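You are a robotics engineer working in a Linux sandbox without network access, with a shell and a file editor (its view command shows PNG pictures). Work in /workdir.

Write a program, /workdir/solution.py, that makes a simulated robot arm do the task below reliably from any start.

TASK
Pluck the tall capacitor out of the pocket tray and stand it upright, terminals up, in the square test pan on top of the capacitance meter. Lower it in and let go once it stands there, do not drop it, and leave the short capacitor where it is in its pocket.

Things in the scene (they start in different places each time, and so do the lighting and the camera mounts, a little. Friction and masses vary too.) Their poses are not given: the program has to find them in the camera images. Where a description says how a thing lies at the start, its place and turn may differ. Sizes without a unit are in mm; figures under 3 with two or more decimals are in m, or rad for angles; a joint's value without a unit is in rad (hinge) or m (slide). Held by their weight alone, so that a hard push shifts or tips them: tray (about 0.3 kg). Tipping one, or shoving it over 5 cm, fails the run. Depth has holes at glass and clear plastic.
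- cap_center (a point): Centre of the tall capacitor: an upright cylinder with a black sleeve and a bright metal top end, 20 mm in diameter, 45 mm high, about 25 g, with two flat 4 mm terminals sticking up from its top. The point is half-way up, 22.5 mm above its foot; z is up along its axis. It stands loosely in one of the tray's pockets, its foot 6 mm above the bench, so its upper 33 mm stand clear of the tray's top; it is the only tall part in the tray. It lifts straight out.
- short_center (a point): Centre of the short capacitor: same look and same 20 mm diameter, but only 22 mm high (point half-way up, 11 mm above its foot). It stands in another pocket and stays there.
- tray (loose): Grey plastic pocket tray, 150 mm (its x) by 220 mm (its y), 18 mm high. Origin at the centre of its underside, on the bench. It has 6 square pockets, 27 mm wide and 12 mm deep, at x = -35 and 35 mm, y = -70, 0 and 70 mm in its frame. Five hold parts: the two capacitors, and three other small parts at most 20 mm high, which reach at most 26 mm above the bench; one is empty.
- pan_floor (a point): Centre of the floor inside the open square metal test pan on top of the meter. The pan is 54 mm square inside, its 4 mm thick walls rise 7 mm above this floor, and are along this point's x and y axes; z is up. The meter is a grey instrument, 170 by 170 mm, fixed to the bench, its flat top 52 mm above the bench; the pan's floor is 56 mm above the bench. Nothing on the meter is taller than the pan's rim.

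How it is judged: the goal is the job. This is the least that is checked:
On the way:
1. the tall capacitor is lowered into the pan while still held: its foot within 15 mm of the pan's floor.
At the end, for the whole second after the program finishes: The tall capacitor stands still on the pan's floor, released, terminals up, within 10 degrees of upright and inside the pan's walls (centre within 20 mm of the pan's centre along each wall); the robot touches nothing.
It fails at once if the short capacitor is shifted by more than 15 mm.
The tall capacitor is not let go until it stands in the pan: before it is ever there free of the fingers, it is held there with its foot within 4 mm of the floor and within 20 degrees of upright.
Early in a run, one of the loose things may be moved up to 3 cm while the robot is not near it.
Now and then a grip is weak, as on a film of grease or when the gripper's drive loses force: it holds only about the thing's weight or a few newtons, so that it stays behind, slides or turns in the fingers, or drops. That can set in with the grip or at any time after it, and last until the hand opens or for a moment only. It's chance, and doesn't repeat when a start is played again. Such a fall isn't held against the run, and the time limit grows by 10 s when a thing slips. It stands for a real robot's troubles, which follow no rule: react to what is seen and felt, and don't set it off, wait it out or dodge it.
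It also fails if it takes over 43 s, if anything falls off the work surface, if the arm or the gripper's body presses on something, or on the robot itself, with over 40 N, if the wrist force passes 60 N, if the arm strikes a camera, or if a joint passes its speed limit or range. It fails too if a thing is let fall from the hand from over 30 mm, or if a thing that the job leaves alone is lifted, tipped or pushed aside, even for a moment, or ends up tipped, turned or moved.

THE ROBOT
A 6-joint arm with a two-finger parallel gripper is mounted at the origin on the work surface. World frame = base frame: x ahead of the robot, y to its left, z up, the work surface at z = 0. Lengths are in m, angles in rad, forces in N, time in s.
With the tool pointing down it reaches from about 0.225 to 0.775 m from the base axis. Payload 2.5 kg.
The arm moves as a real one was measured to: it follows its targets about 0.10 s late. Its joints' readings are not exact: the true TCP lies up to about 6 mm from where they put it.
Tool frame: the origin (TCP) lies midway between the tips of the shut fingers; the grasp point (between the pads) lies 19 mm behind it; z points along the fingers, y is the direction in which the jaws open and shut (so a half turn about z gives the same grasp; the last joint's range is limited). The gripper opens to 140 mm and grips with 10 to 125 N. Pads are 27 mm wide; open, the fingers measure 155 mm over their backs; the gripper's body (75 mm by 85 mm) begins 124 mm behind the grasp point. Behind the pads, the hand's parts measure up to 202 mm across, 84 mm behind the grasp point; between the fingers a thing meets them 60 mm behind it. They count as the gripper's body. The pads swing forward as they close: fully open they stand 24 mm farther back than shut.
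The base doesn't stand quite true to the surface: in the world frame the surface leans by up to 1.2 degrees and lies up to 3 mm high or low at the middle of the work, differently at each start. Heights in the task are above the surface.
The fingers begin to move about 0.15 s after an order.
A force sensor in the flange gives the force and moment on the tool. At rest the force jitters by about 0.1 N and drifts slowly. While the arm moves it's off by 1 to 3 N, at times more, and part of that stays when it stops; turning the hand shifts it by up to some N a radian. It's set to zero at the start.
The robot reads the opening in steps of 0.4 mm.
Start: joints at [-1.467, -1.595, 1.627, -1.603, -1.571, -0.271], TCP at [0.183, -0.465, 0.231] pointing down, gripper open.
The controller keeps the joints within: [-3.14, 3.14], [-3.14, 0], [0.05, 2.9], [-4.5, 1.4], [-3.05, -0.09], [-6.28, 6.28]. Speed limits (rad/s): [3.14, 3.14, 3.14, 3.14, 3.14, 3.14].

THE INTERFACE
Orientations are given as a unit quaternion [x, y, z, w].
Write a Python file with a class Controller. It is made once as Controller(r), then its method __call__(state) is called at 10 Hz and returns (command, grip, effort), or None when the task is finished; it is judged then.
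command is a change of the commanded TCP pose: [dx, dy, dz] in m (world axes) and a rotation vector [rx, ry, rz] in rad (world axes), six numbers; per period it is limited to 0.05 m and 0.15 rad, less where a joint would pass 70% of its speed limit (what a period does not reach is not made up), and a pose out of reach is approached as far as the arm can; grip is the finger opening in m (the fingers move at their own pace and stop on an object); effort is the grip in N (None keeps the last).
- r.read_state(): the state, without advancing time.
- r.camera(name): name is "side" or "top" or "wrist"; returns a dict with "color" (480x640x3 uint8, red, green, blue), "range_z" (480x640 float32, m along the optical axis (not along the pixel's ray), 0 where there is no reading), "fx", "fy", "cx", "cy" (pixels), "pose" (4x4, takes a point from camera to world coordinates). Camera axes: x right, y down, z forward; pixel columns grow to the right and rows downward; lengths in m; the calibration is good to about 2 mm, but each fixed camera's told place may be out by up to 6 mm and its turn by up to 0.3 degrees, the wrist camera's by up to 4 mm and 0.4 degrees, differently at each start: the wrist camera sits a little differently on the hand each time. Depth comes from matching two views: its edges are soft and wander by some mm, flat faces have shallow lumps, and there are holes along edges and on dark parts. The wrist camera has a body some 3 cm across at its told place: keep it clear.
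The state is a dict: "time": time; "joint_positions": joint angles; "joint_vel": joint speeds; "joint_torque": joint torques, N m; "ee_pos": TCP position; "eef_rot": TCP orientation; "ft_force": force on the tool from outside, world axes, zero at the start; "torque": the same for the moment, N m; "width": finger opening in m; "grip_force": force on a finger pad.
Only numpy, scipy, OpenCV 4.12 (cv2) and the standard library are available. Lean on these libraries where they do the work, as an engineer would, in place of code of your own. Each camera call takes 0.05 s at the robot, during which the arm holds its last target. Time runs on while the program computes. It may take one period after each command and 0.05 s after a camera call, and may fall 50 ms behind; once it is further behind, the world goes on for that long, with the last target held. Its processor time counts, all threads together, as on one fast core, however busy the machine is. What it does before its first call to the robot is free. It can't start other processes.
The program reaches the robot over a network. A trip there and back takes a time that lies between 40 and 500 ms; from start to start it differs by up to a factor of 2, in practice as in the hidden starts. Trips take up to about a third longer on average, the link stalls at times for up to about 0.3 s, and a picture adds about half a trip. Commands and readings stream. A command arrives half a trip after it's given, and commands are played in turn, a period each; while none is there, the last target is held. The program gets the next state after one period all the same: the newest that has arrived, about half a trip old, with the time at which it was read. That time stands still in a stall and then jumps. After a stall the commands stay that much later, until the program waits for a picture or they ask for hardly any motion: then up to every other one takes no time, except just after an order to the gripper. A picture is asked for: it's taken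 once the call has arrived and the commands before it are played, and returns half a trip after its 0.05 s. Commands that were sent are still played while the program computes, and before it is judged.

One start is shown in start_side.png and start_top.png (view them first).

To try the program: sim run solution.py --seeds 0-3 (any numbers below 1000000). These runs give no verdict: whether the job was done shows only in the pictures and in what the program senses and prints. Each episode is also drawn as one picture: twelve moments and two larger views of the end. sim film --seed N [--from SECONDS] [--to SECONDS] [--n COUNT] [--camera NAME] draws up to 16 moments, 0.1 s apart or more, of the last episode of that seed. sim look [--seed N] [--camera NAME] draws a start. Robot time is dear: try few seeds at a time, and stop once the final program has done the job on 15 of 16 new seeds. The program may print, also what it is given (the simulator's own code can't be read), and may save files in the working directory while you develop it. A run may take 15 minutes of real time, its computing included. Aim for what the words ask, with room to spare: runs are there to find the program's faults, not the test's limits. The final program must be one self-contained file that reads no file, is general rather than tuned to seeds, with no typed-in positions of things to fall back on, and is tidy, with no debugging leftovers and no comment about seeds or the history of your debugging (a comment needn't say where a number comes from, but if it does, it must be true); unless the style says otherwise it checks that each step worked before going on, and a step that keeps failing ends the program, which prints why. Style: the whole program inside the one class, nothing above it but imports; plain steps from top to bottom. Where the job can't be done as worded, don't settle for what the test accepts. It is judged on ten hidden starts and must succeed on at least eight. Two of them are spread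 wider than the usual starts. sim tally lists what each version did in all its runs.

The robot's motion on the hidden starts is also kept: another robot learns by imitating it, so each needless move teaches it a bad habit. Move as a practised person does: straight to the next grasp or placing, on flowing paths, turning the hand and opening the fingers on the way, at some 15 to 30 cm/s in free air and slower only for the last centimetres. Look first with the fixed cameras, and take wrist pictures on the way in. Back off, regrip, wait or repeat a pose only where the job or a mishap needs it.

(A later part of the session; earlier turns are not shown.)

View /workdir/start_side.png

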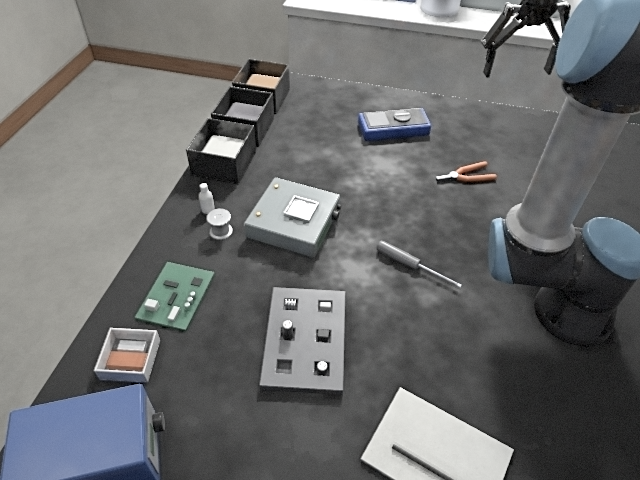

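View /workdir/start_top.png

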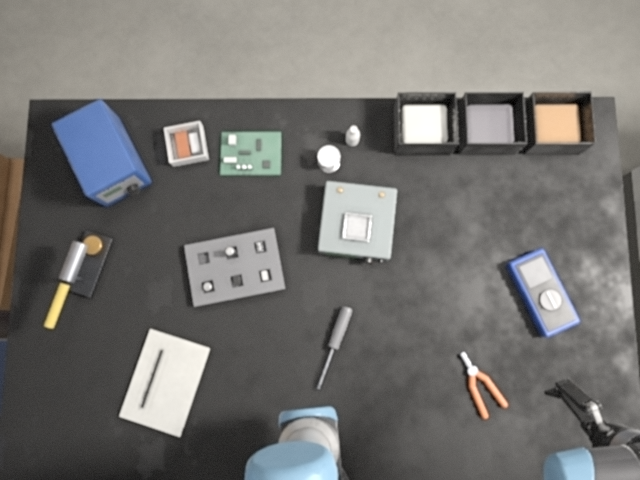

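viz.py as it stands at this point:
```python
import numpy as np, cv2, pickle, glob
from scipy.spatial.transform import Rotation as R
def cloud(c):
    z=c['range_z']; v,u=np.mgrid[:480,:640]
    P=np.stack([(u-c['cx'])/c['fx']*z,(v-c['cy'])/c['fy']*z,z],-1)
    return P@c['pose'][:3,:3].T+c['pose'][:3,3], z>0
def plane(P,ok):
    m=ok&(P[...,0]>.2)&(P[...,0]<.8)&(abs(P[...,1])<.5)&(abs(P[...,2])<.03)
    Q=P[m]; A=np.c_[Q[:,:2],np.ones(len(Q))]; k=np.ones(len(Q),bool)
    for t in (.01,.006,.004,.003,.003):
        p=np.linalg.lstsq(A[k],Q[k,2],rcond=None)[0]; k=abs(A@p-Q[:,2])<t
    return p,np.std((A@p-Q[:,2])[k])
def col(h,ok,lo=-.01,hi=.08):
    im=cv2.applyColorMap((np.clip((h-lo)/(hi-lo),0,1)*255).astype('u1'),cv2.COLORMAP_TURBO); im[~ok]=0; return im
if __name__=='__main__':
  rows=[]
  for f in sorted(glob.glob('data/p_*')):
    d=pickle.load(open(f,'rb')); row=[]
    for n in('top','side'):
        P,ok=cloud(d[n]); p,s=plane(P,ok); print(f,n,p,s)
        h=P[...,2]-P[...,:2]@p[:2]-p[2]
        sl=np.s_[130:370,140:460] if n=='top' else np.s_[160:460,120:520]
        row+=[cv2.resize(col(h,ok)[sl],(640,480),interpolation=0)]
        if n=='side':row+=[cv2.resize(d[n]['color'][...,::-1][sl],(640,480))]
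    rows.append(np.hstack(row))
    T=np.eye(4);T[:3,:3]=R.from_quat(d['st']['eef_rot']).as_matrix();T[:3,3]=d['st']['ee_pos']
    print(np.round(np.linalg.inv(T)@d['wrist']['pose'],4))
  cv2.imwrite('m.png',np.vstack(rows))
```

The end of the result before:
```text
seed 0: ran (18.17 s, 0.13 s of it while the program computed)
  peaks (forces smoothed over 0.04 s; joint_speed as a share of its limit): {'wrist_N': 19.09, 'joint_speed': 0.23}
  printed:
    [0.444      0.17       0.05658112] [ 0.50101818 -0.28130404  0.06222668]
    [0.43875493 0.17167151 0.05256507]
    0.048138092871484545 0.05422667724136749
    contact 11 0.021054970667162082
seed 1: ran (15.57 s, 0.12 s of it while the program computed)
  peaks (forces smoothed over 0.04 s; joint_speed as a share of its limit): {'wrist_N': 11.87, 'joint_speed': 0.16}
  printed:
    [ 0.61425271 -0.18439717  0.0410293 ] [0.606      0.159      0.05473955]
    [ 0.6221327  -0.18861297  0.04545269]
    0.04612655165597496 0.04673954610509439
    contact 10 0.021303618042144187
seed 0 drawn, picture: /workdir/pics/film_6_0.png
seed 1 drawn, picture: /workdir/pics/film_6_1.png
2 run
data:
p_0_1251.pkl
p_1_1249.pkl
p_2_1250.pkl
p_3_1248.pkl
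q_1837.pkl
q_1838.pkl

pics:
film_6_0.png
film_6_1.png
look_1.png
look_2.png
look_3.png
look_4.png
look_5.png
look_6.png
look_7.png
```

View /workdir/pics/film_6_0.png

```bash
cd /workdir; cat > t2.py <<'E'
from viz import *
np.set_printoptions(precision=4,suppress=True,linewidth=200)
for n,f in enumerate(sorted(glob.glob('data/q_*'))):
    log,pics=pickle.load(open(f,'rb'))
    ims=[]
    for tag,c,st,pos in pics[2:]:
        P,ok=cloud(c); sl=np.s_[120:400,170:470]
        a=cv2.resize(c['color'][...,::-1][sl],None,fx=1.6,fy=1.6,interpolation=2); cv2.putText(a,tag,(5,20),0,.7,(0,0,255),2)
        z0=c['pose'][2,3]-.2233
        b=cv2.resize(col(P[...,2]-z0,ok,-.12 if 'hov' in tag else -.06,.05)[sl],None,fx=1.6,fy=1.6,interpolation=0)
        ims.append(np.vstack([a,b]))
    ims=ims[:5]+ims[6:]
    cv2.imwrite(f'm{n}.png',np.vstack([np.hstack(ims[:4]),np.hstack(ims[4:8])]))
    if n==0:
      for st,p,g in log: print(f"{st['time']:.2f}",st['ee_pos'],p,st['ft_force'].round(1),round(st['width'],4),round(st['grip_force'],1),g)
E
python3 t2.py
```

View /workdir/m0.png

View /workdir/m1.png

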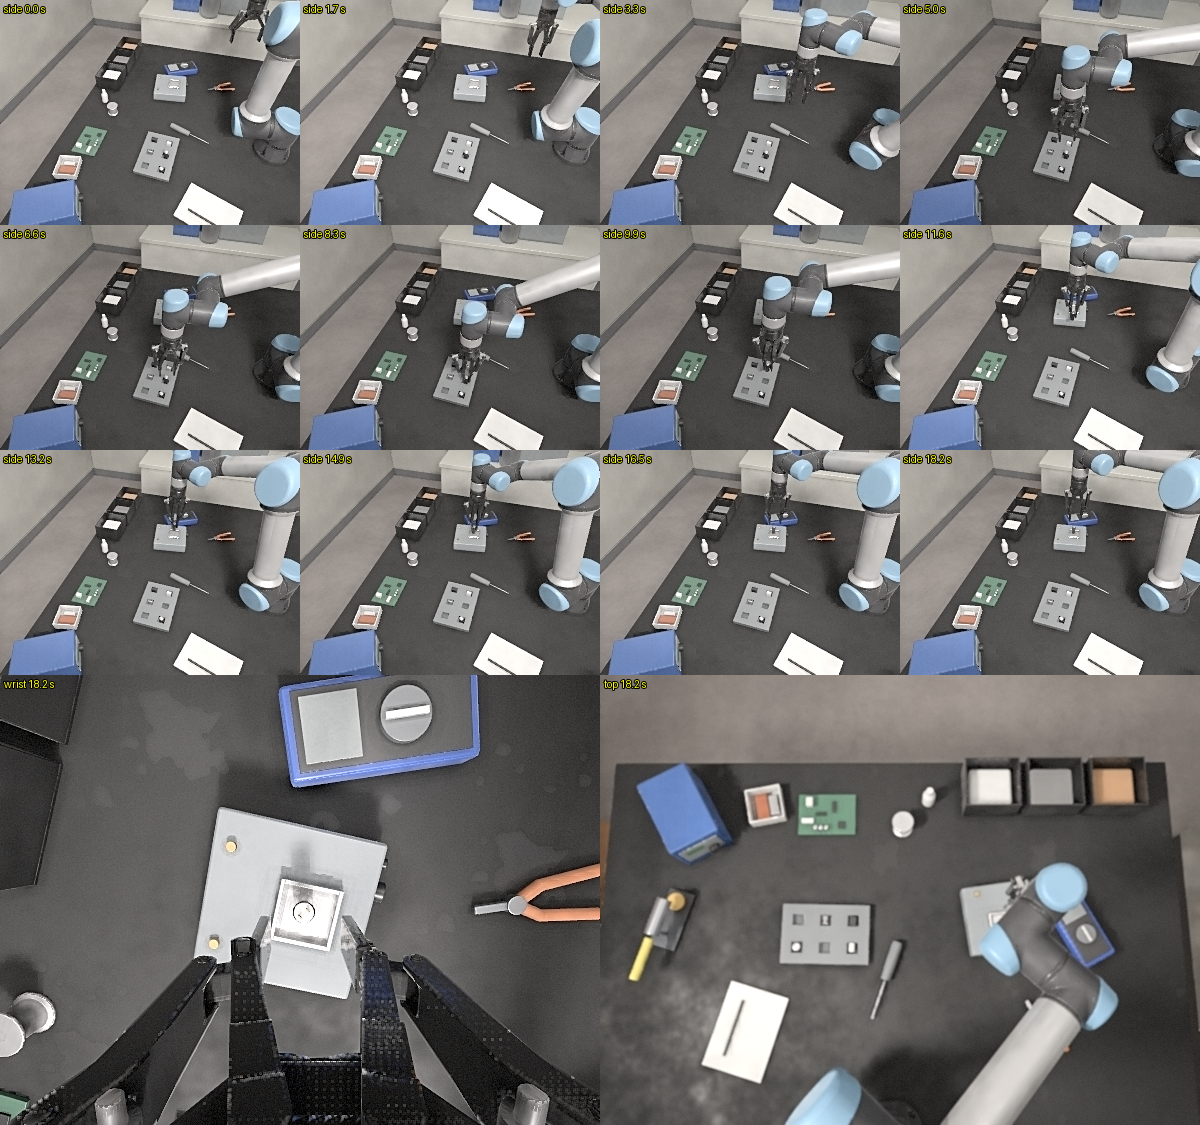

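```text
0.00 [ 0.183  -0.4653  0.2312] [ 0.1835 -0.4642  0.231 ] [0. 0. 0.] 0.1399 0.0 0.05
0.58 [ 0.183  -0.4653  0.2312] [ 0.1848 -0.4611  0.2306] [-0.1  0.1 -0.2] 0.1399 0.0 0.05
0.68 [ 0.1831 -0.4651  0.2312] [ 0.1868 -0.456   0.2298] [-0.3 -0.   0.1] 0.1399 0.0 0.05
0.78 [ 0.1837 -0.4638  0.2309] [ 0.1897 -0.4491  0.2288] [-0.7 -0.3 -0.3] 0.1323 0.0 0.05
0.89 [ 0.1849 -0.4609  0.2305] [ 0.1933 -0.4404  0.2275] [-0.5 -1.  -0.5] 0.1032 0.0 0.05
0.99 [ 0.1867 -0.4565  0.2298] [ 0.1975 -0.4301  0.226 ] [-0.2 -0.4 -0.4] 0.0782 0.0 0.05
1.07 [ 0.1889 -0.4511  0.229 ] [ 0.2024 -0.4182  0.2242] [-0.7 -0.4 -0.1] 0.0571 0.0 0.05
1.18 [ 0.1925 -0.4422  0.2277] [ 0.2078 -0.4049  0.2222] [-0.2 -0.8 -0.1] 0.0499 0.0 0.05
1.27 [ 0.1963 -0.4331  0.2264] [ 0.2139 -0.3903  0.22  ] [-0.7 -0.7  0.2] 0.0499 0.0 0.05
1.39 [ 0.2018 -0.4197  0.2244] [ 0.2204 -0.3744  0.2177] [-0.5  0.1 -0.5] 0.0499 0.0 0.05
1.49 [ 0.2072 -0.4066  0.2225] [ 0.2274 -0.3574  0.2151] [-0.1 -0.2 -0. ] 0.0499 0.0 0.05
1.59 [ 0.2132 -0.3922  0.2203] [ 0.2348 -0.3393  0.2124] [-0.6  0.1  0.3] 0.0499 0.0 0.05
1.69 [ 0.2197 -0.3765  0.218 ] [ 0.2426 -0.3204  0.2096] [-0.5 -0.9 -0.6] 0.0499 0.0 0.05
1.78 [ 0.226  -0.3611  0.2157] [ 0.2507 -0.3006  0.2067] [-1.8 -0.1 -0.3] 0.0499 0.0 0.05
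1.89 [ 0.234  -0.3418  0.2129] [ 0.2591 -0.2801  0.2036] [ 0.6 -0.3  0.2] 0.0499 0.0 0.05
1.99 [ 0.2417 -0.3229  0.2101] [ 0.2678 -0.2589  0.2005] [-0.2 -0.1 -0.1] 0.0499 0.0 0.05
2.09 [ 0.2498 -0.3033  0.2071] [ 0.2767 -0.2373  0.1972] [-0.3 -0.3 -0.3] 0.0499 0.0 0.05
2.19 [ 0.2582 -0.2829  0.2041] [ 0.2858 -0.2153  0.194 ] [-0.9 -0.4 -0.2] 0.0499 0.0 0.05
2.29 [ 0.2669 -0.2619  0.201 ] [ 0.2949 -0.1929  0.1906] [0.1 0.1 0.2] 0.0499 0.0 0.05
2.39 [ 0.2758 -0.2403  0.1977] [ 0.3042 -0.1703  0.1873] [-0.7 -1.  -0.7] 0.0499 0.0 0.05
2.48 [ 0.2833 -0.2221  0.195 ] [ 0.3135 -0.1476  0.1839] [-0.9 -0.1 -0.3] 0.0499 0.0 0.05
2.59 [ 0.294  -0.1961  0.1911] [ 0.3228 -0.125   0.1805] [-1.1 -0.5 -0.1] 0.0499 0.0 0.05
2.68 [ 0.3025 -0.1754  0.1881] [ 0.3321 -0.1024  0.1771] [-0.5 -0.4 -0.8] 0.0499 0.0 0.05
2.79 [ 0.3126 -0.1509  0.1844] [ 0.3413 -0.08    0.1738] [ 0.1 -0.  -0.8] 0.0499 0.0 0.05
2.89 [ 0.3219 -0.1283  0.181 ] [ 0.3504 -0.058   0.1705] [-0.3 -1.3  0.5] 0.0499 0.0 0.05
2.99 [ 0.3312 -0.1058  0.1777] [ 0.3592 -0.0363  0.1673] [-0.5 -1.4  0. ] 0.0499 0.0 0.05
3.08 [ 0.3396 -0.0853  0.1746] [ 0.3679 -0.0152  0.1642] [0.3 0.8 0.5] 0.0499 0.0 0.05
3.19 [ 0.3494 -0.0613  0.1711] [0.3763 0.0053 0.1611] [-0.4 -0.9  0.3] 0.0499 0.0 0.05
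3.28 [ 0.3575 -0.0414  0.1681] [0.3845 0.0251 0.1582] [ 0.1 -0.5 -0.3] 0.0499 0.0 0.05
3.39 [ 0.3669 -0.0185  0.1647] [0.3923 0.0441 0.1553] [-1.  -0.6  0.2] 0.0499 0.0 0.05
3.48 [0.3747 0.0004 0.1619] [0.3997 0.0621 0.1527] [-0.2  0.7 -0.4] 0.0499 0.0 0.05
3.59 [0.3835 0.022  0.1587] [0.4067 0.0791 0.1501] [-0.5  0.3 -0.2] 0.0499 0.0 0.05
3.69 [0.3913 0.0411 0.1558] [0.4132 0.095  0.1478] [-0.4 -0.8  0. ] 0.0499 0.0 0.05
3.79 [0.3987 0.0592 0.1531] [0.4192 0.1096 0.1456] [-0.2 -0.8  0.2] 0.0499 0.0 0.05
3.87 [0.404  0.0722 0.1512] [0.4247 0.1229 0.1436] [ 0.3  0.2 -0.5] 0.0499 0.0 0.05
3.98 [0.4118 0.0912 0.1484] [0.4295 0.1348 0.1418] [-0.8  0.1  0.6] 0.0499 0.0 0.05
4.08 [0.4179 0.1061 0.1461] [0.4338 0.1451 0.1403] [ 0.1 -0.9  0. ] 0.0499 0.0 0.05
4.19 [0.4239 0.1208 0.1439] [0.4373 0.1538 0.139 ] [ 0.2 -0.8  0. ] 0.0499 0.0 0.05
4.29 [0.4288 0.1329 0.1421] [0.4402 0.1607 0.138 ] [-0.5  0.  -0.1] 0.0499 0.0 0.05
4.39 [0.4331 0.1434 0.1405] [0.4423 0.1658 0.1372] [-0.7  0.4 -0.2] 0.0499 0.0 0.05
4.47 [0.4362 0.151  0.1394] [0.4436 0.1689 0.1367] [ 0.2  0.6 -0.5] 0.0499 0.0 0.05
4.58 [0.4393 0.1584 0.1383] [0.444  0.17   0.1366] [-0.1  0.2 -0.5] 0.0499 0.0 0.05
4.69 [0.4419 0.1648 0.1373] [0.444  0.17   0.1366] [-0.4 -0.4  0.2] 0.0499 0.0 0.05
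5.02 [0.444  0.17   0.1366] [0.444  0.17   0.1366] [-0.5 -0.3 -0.1] 0.0499 0.0 0.05
5.12 [0.444  0.17   0.1366] [0.444  0.17   0.1366] [-0.7 -0.3 -0.2] 0.0499 0.0 0.05
5.21 [0.444  0.17   0.1366] [0.444  0.17   0.1366] [-0.4 -0.3 -0.3] 0.0499 0.0 0.05
5.32 [0.444  0.17   0.1366] [0.4436 0.1701 0.1322] [-0.5 -0.4 -0.1] 0.0499 0.0 0.05
5.62 [0.444  0.17   0.1366] [0.4426 0.1704 0.1213] [-0.5 -0.3  0. ] 0.0499 0.0 0.05
5.70 [0.4441 0.17   0.136 ] [0.4414 0.1708 0.1071] [-0.3 -0.4  0.6] 0.0499 0.0 0.05
5.81 [0.4438 0.1702 0.1313] [0.4401 0.1712 0.0929] [0.3 0.3 1.4] 0.0499 0.0 0.05
5.92 [0.4428 0.1705 0.1203] [0.4391 0.1715 0.0819] [ 0.5 -0.5  1.3] 0.0499 0.0 0.05
6.02 [0.4415 0.1709 0.1066] [0.4388 0.1717 0.0776] [-0.2  0.4  0.8] 0.0499 0.0 0.05
6.12 [0.4402 0.1712 0.0931] [0.4388 0.1717 0.0755] [-0.3  0.3 -0. ] 0.0499 0.0 0.05
6.41 [0.4387 0.1716 0.0776] [0.4388 0.1717 0.0699] [0.1 0.2 0.4] 0.0499 0.0 0.05
6.52 [0.4388 0.1717 0.0772] [0.4388 0.1717 0.0621] [-0.3 -0.1  0.6] 0.0499 0.0 0.05
6.62 [0.4389 0.1717 0.0747] [0.4388 0.1717 0.0531] [-0.2  0.5  0.9] 0.0499 0.0 0.05
6.72 [0.4389 0.1717 0.0693] [0.4388 0.1717 0.0441] [ 0.1 -0.2  1. ] 0.0499 0.0 0.05
6.82 [0.4389 0.1717 0.0616] [0.4388 0.1717 0.0362] [ 0.  -0.1  0.3] 0.0499 0.0 0.05
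6.92 [0.4388 0.1717 0.0528] [0.4388 0.1717 0.0307] [-0.9  0.2  0.9] 0.0499 0.0 0.05
7.02 [0.4388 0.1717 0.044 ] [0.4388 0.1717 0.0286] [-0.2 -0.1  0.3] 0.0499 0.0 0.05
7.12 [0.4387 0.1717 0.0365] [0.4388 0.1717 0.0286] [-0.3  0.5  0.5] 0.0499 0.0 0.05
7.21 [0.4387 0.1717 0.0316] [0.4388 0.1717 0.0286] [-0.2  0.3 -0.1] 0.0499 0.0 0.05
7.32 [0.4386 0.1716 0.0289] [0.4388 0.1717 0.0286] [ 0.1 -0.1  0. ] 0.0499 0.0 0
7.62 [0.4388 0.1717 0.0286] [0.4388 0.1717 0.0286] [ 0.  -0.1  0. ] 0.0499 0.0 0
7.72 [0.4388 0.1717 0.0286] [0.4388 0.1717 0.0286] [-0.1 -0.2  0.3] 0.0499 0.0 0
7.82 [0.4388 0.1717 0.0286] [0.4388 0.1717 0.0286] [0.1 0.1 0.2] 0.0401 0.0 0
7.91 [0.4388 0.1717 0.0286] [0.4388 0.1717 0.0286] [-0.6  0.1  8.1] 0.0185 22.6 0
8.02 [0.4389 0.1717 0.0287] [0.4388 0.1717 0.0286] [ 0.1 -0.1  2.1] 0.0185 21.7 0
8.12 [0.4389 0.1717 0.0287] [0.4388 0.1717 0.0286] [ 0.  -0.   1.9] 0.0185 21.7 0
8.22 [0.4389 0.1717 0.0287] [0.4388 0.1717 0.0286] [ 0.1 -0.2  2. ] 0.0185 21.7 0
8.32 [0.4389 0.1717 0.0287] [0.4388 0.1717 0.0286] [ 0.1 -0.3  1.9] 0.0185 21.7 0
8.43 [0.4389 0.1717 0.0287] [0.4388 0.1717 0.0286] [ 0.2 -0.1  1.8] 0.0185 21.7 0
8.51 [0.4389 0.1717 0.0287] [0.4388 0.1717 0.0336] [0.1 0.  1.8] 0.0185 21.7 0
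8.82 [0.4389 0.1717 0.0287] [0.4388 0.1717 0.0464] [ 0.  -0.1  1.9] 0.0185 21.7 0
8.91 [0.4386 0.1716 0.0295] [0.4388 0.1717 0.064 ] [-0.1 -0.3 -0.9] 0.0185 21.5 0
9.03 [0.4385 0.1716 0.0368] [0.4388 0.1717 0.0831] [-0.3 -0.3 -1.1] 0.0185 21.5 0
9.10 [0.4386 0.1716 0.0463] [0.4388 0.1717 0.1007] [-0.6 -0.  -1.8] 0.0185 21.5 0
9.22 [0.4388 0.1717 0.0678] [0.4388 0.1717 0.1136] [-0.6 -0.2 -1.8] 0.0185 21.5 0
9.32 [0.439  0.1717 0.0853] [0.4388 0.1717 0.1186] [ 0.4  0.3 -1.1] 0.0185 21.5 0
9.43 [0.439  0.1717 0.1015] [0.439  0.17   0.1186] [-0.1  0.3  0.6] 0.0185 21.5 0
9.76 [0.4388 0.1717 0.1186] [0.4397 0.1651 0.1185] [-0.1 -0.4 -0.7] 0.0185 21.5 0
9.85 [0.4388 0.1712 0.1186] [0.4407 0.1572 0.1185] [ 0.1  0.1 -0.3] 0.0185 21.5 0
9.96 [0.4392 0.1686 0.1185] [0.4422 0.1466 0.1185] [-0.5  0.3 -0.7] 0.0185 21.5 0
10.06 [0.4399 0.1632 0.1185] [0.444  0.1335 0.1185] [ 0.2  1.7 -0.2] 0.0185 21.5 0
10.16 [0.4411 0.1548 0.1185] [0.4461 0.1182 0.1184] [-0.4  1.5 -0.9] 0.0185 21.5 0
10.26 [0.4427 0.1437 0.1185] [0.4485 0.1009 0.1184] [-1.1  0.9 -0.9] 0.0185 21.5 0
10.35 [0.4444 0.1315 0.1184] [0.4511 0.0819 0.1183] [-0.2 -0.1 -0.9] 0.0185 21.5 0
10.46 [0.4467 0.1146 0.1184] [0.4539 0.0614 0.1182] [ 0.1  1.  -1. ] 0.0185 21.5 0
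10.54 [0.4486 0.101  0.1183] [0.4569 0.0396 0.1182] [0.7 0.6 0.1] 0.0185 21.5 0
10.66 [0.4516 0.0794 0.1183] [0.46   0.0169 0.1181] [ 0.8 -0.2  0.2] 0.0185 21.5 0
10.75 [0.4541 0.0616 0.1182] [ 0.4633 -0.0066  0.118 ] [-0.6 -0.   0.4] 0.0185 21.5 0
10.86 [0.4572 0.0388 0.1182] [ 0.4666 -0.0306  0.118 ] [-0.7  0.1 -0.7] 0.0185 21.5 0
10.96 [0.4604 0.0162 0.1181] [ 0.4699 -0.0548  0.1179] [ 0.9  0.7 -0.8] 0.0185 21.5 0
11.06 [ 0.4636 -0.0073  0.118 ] [ 0.4732 -0.079   0.1178] [ 0.4  0.9 -0.1] 0.0185 21.5 0
11.15 [ 0.4666 -0.0292  0.118 ] [ 0.4765 -0.103   0.1178] [-0.9  0.7 -1.1] 0.0185 21.5 0
11.25 [ 0.47   -0.0533  0.1179] [ 0.4797 -0.1265  0.1177] [-0.1  1.1 -0. ] 0.0185 21.5 0
11.36 [ 0.4736 -0.0795  0.1179] [ 0.4829 -0.1492  0.1176] [-0.4 -0.2 -0.3] 0.0185 21.5 0
11.46 [ 0.4768 -0.1035  0.1178] [ 0.4859 -0.171   0.1176] [ 0.5 -0.1 -1.2] 0.0185 21.5 0
11.56 [ 0.48   -0.1269  0.1177] [ 0.4887 -0.1915  0.1175] [-0.8  0.1 -0.1] 0.0185 21.5 0
11.65 [ 0.4829 -0.1477  0.1176] [ 0.4913 -0.2105  0.1174] [0.4 0.2 0.6] 0.0185 21.5 0
11.76 [ 0.4861 -0.1712  0.1176] [ 0.4937 -0.2278  0.1174] [-0.1 -0.3  0.2] 0.0185 21.5 0
11.86 [ 0.4888 -0.1917  0.1175] [ 0.4958 -0.2431  0.1173] [-1.  -0.2  0. ] 0.0185 21.5 0
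11.96 [ 0.4914 -0.2106  0.1174] [ 0.4976 -0.2562  0.1173] [ 0.8  0.  -0.9] 0.0185 21.5 0
12.06 [ 0.4938 -0.2278  0.1174] [ 0.499  -0.2668  0.1173] [-0.  1. -1.] 0.0185 21.5 0
12.15 [ 0.4957 -0.2419  0.1173] [ 0.5001 -0.2747  0.1172] [ 0.8  0.  -0.7] 0.0185 21.5 0
12.26 [ 0.4976 -0.256   0.1173] [ 0.5008 -0.2796  0.1172] [-0.3  1.2 -0.5] 0.0185 21.5 0
12.35 [ 0.4989 -0.2658  0.1172] [ 0.501  -0.2813  0.1172] [ 0.2  0.6 -0.6] 0.0185 21.5 0
12.46 [ 0.5    -0.2743  0.1172] [ 0.501  -0.2813  0.1145] [-0.6  0.5 -0.2] 0.0185 21.5 0
12.75 [ 0.501  -0.2813  0.1172] [ 0.501  -0.2813  0.1076] [-0.3  0.6 -0.3] 0.0185 21.5 0
12.87 [ 0.5011 -0.2814  0.1162] [ 0.501  -0.2813  0.0987] [-0.3  0.3  0. ] 0.0185 21.5 0
12.97 [ 0.5011 -0.2814  0.113 ] [ 0.501  -0.2813  0.0898] [ 0.2 -0.1  1.1] 0.0185 21.5 0
13.05 [ 0.5011 -0.2814  0.1077] [ 0.501  -0.2813  0.0829] [ 0.1 -0.2  0.6] 0.0185 21.5 0
13.16 [ 0.5011 -0.2813  0.0984] [ 0.501  -0.2813  0.0801] [0.2 0.2 0.4] 0.0185 21.5 0
13.26 [ 0.501  -0.2813  0.0899] [ 0.501  -0.2813  0.0801] [-0.3  0.2 -0.4] 0.0185 21.5 0
13.36 [ 0.5009 -0.2812  0.0834] [ 0.501  -0.2813  0.0801] [ 0.1  0.1 -0.5] 0.0185 21.5 0
13.45 [ 0.5009 -0.2812  0.0807] [ 0.501  -0.2813  0.0793] [-0.6  0.7 -0. ] 0.0185 21.5 0
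13.57 [ 0.501  -0.2813  0.0801] [ 0.501  -0.2813  0.0785] [-0.6  0.4  0. ] 0.0185 21.5 0
13.66 [ 0.501  -0.2813  0.08  ] [ 0.501  -0.2813  0.0777] [-0.2  0.1  0.2] 0.0185 21.5 0
13.76 [ 0.501  -0.2813  0.0793] [ 0.501  -0.2813  0.0769] [-0.1  0.2 -0.1] 0.0185 21.5 0
13.86 [ 0.501  -0.2813  0.0785] [ 0.501  -0.2813  0.0761] [-0.4  0.1  0.1] 0.0185 21.5 0
13.97 [ 0.501  -0.2813  0.0776] [ 0.501  -0.2813  0.0753] [-0.7  0.2  0.4] 0.0185 21.5 0
14.07 [ 0.501  -0.2813  0.0768] [ 0.501  -0.2813  0.0745] [-0.3  0.5  0.2] 0.0185 21.5 0
14.17 [ 0.501  -0.2813  0.076 ] [ 0.501  -0.2813  0.0737] [-0.3  0.5  0.3] 0.0185 21.5 0
14.25 [ 0.501  -0.2813  0.0754] [ 0.501  -0.2813  0.0729] [-0.2  0.2  0.2] 0.0185 21.5 0
14.37 [ 0.501  -0.2813  0.0744] [ 0.501  -0.2813  0.0721] [-0.4  0.2  0.1] 0.0185 21.5 0
14.44 [ 0.501  -0.2813  0.0738] [ 0.501  -0.2813  0.0713] [-0.   0.1 -0.2] 0.0185 21.5 0
14.57 [ 0.5012 -0.2815  0.0732] [ 0.501  -0.2813  0.0713] [-1.2  0.4  8.3] 0.0185 22.2 0
14.66 [ 0.5015 -0.2818  0.073 ] [ 0.501  -0.2813  0.0713] [-2.2  1.2 14.2] 0.0185 22.7 0
14.77 [ 0.5017 -0.282   0.0729] [ 0.501  -0.2813  0.0713] [-2.5  2.  19.1] 0.0185 23.0 0
14.87 [ 0.5018 -0.282   0.0729] [ 0.501  -0.2813  0.0713] [-2.8  2.1 18.9] 0.0185 23.0 0
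14.97 [ 0.5018 -0.282   0.0729] [ 0.501  -0.2813  0.0713] [-2.7  1.9 19. ] 0.0185 23.0 0.05
15.28 [ 0.5018 -0.282   0.0729] [ 0.501  -0.2813  0.0713] [-2.6  1.9 18.9] 0.0185 23.0 0.05
15.38 [ 0.5018 -0.282   0.0729] [ 0.501  -0.2813  0.0713] [-2.6  2.  18.9] 0.0185 23.0 0.05
15.47 [ 0.5012 -0.2815  0.0719] [ 0.501  -0.2813  0.0713] [-0.4  0.1 -0.3] 0.0325 0.0 0.05
15.57 [ 0.501  -0.2813  0.0714] [ 0.501  -0.2813  0.0713] [-0.1 -0.1  0.2] 0.0499 0.0 0.05
15.68 [ 0.501  -0.2813  0.0713] [ 0.501  -0.2813  0.0713] [ 0.1 -0.2  0.3] 0.0499 0.0 0.05
15.77 [ 0.501  -0.2813  0.0713] [ 0.501  -0.2813  0.0713] [-0.  -0.2  0.4] 0.0499 0.0 0.05
15.88 [ 0.501  -0.2813  0.0713] [ 0.501  -0.2813  0.0752] [-0.1 -0.1  0.4] 0.0499 0.0 0.05
15.97 [ 0.501  -0.2813  0.0713] [ 0.501  -0.2813  0.0852] [-0.2  0.2  0.3] 0.0499 0.0 0.05
16.07 [ 0.5009 -0.2812  0.0722] [ 0.501  -0.2813  0.0989] [ 0.2 -0.2 -0.5] 0.0499 0.0 0.05
16.17 [ 0.5009 -0.2812  0.0771] [ 0.501  -0.2813  0.1138] [-0.1 -0.2 -1.2] 0.0499 0.0 0.05
16.27 [ 0.5009 -0.2812  0.0874] [ 0.501  -0.2813  0.1275] [ 0.2 -0.3 -1.5] 0.0499 0.0 0.05
16.38 [ 0.501  -0.2813  0.1007] [ 0.501  -0.2813  0.1375] [-0.4 -0.7 -0.9] 0.0499 0.0 0.05
16.40 [ 0.501  -0.2813  0.1043] [ 0.501  -0.2813  0.1413] [-1.1 -0.6 -0.4] 0.0499 0.0 0.05
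16.57 [ 0.5013 -0.2816  0.1259] None [-0.2 -0.1 -0.1] 0.0499 0.0 0.05
```

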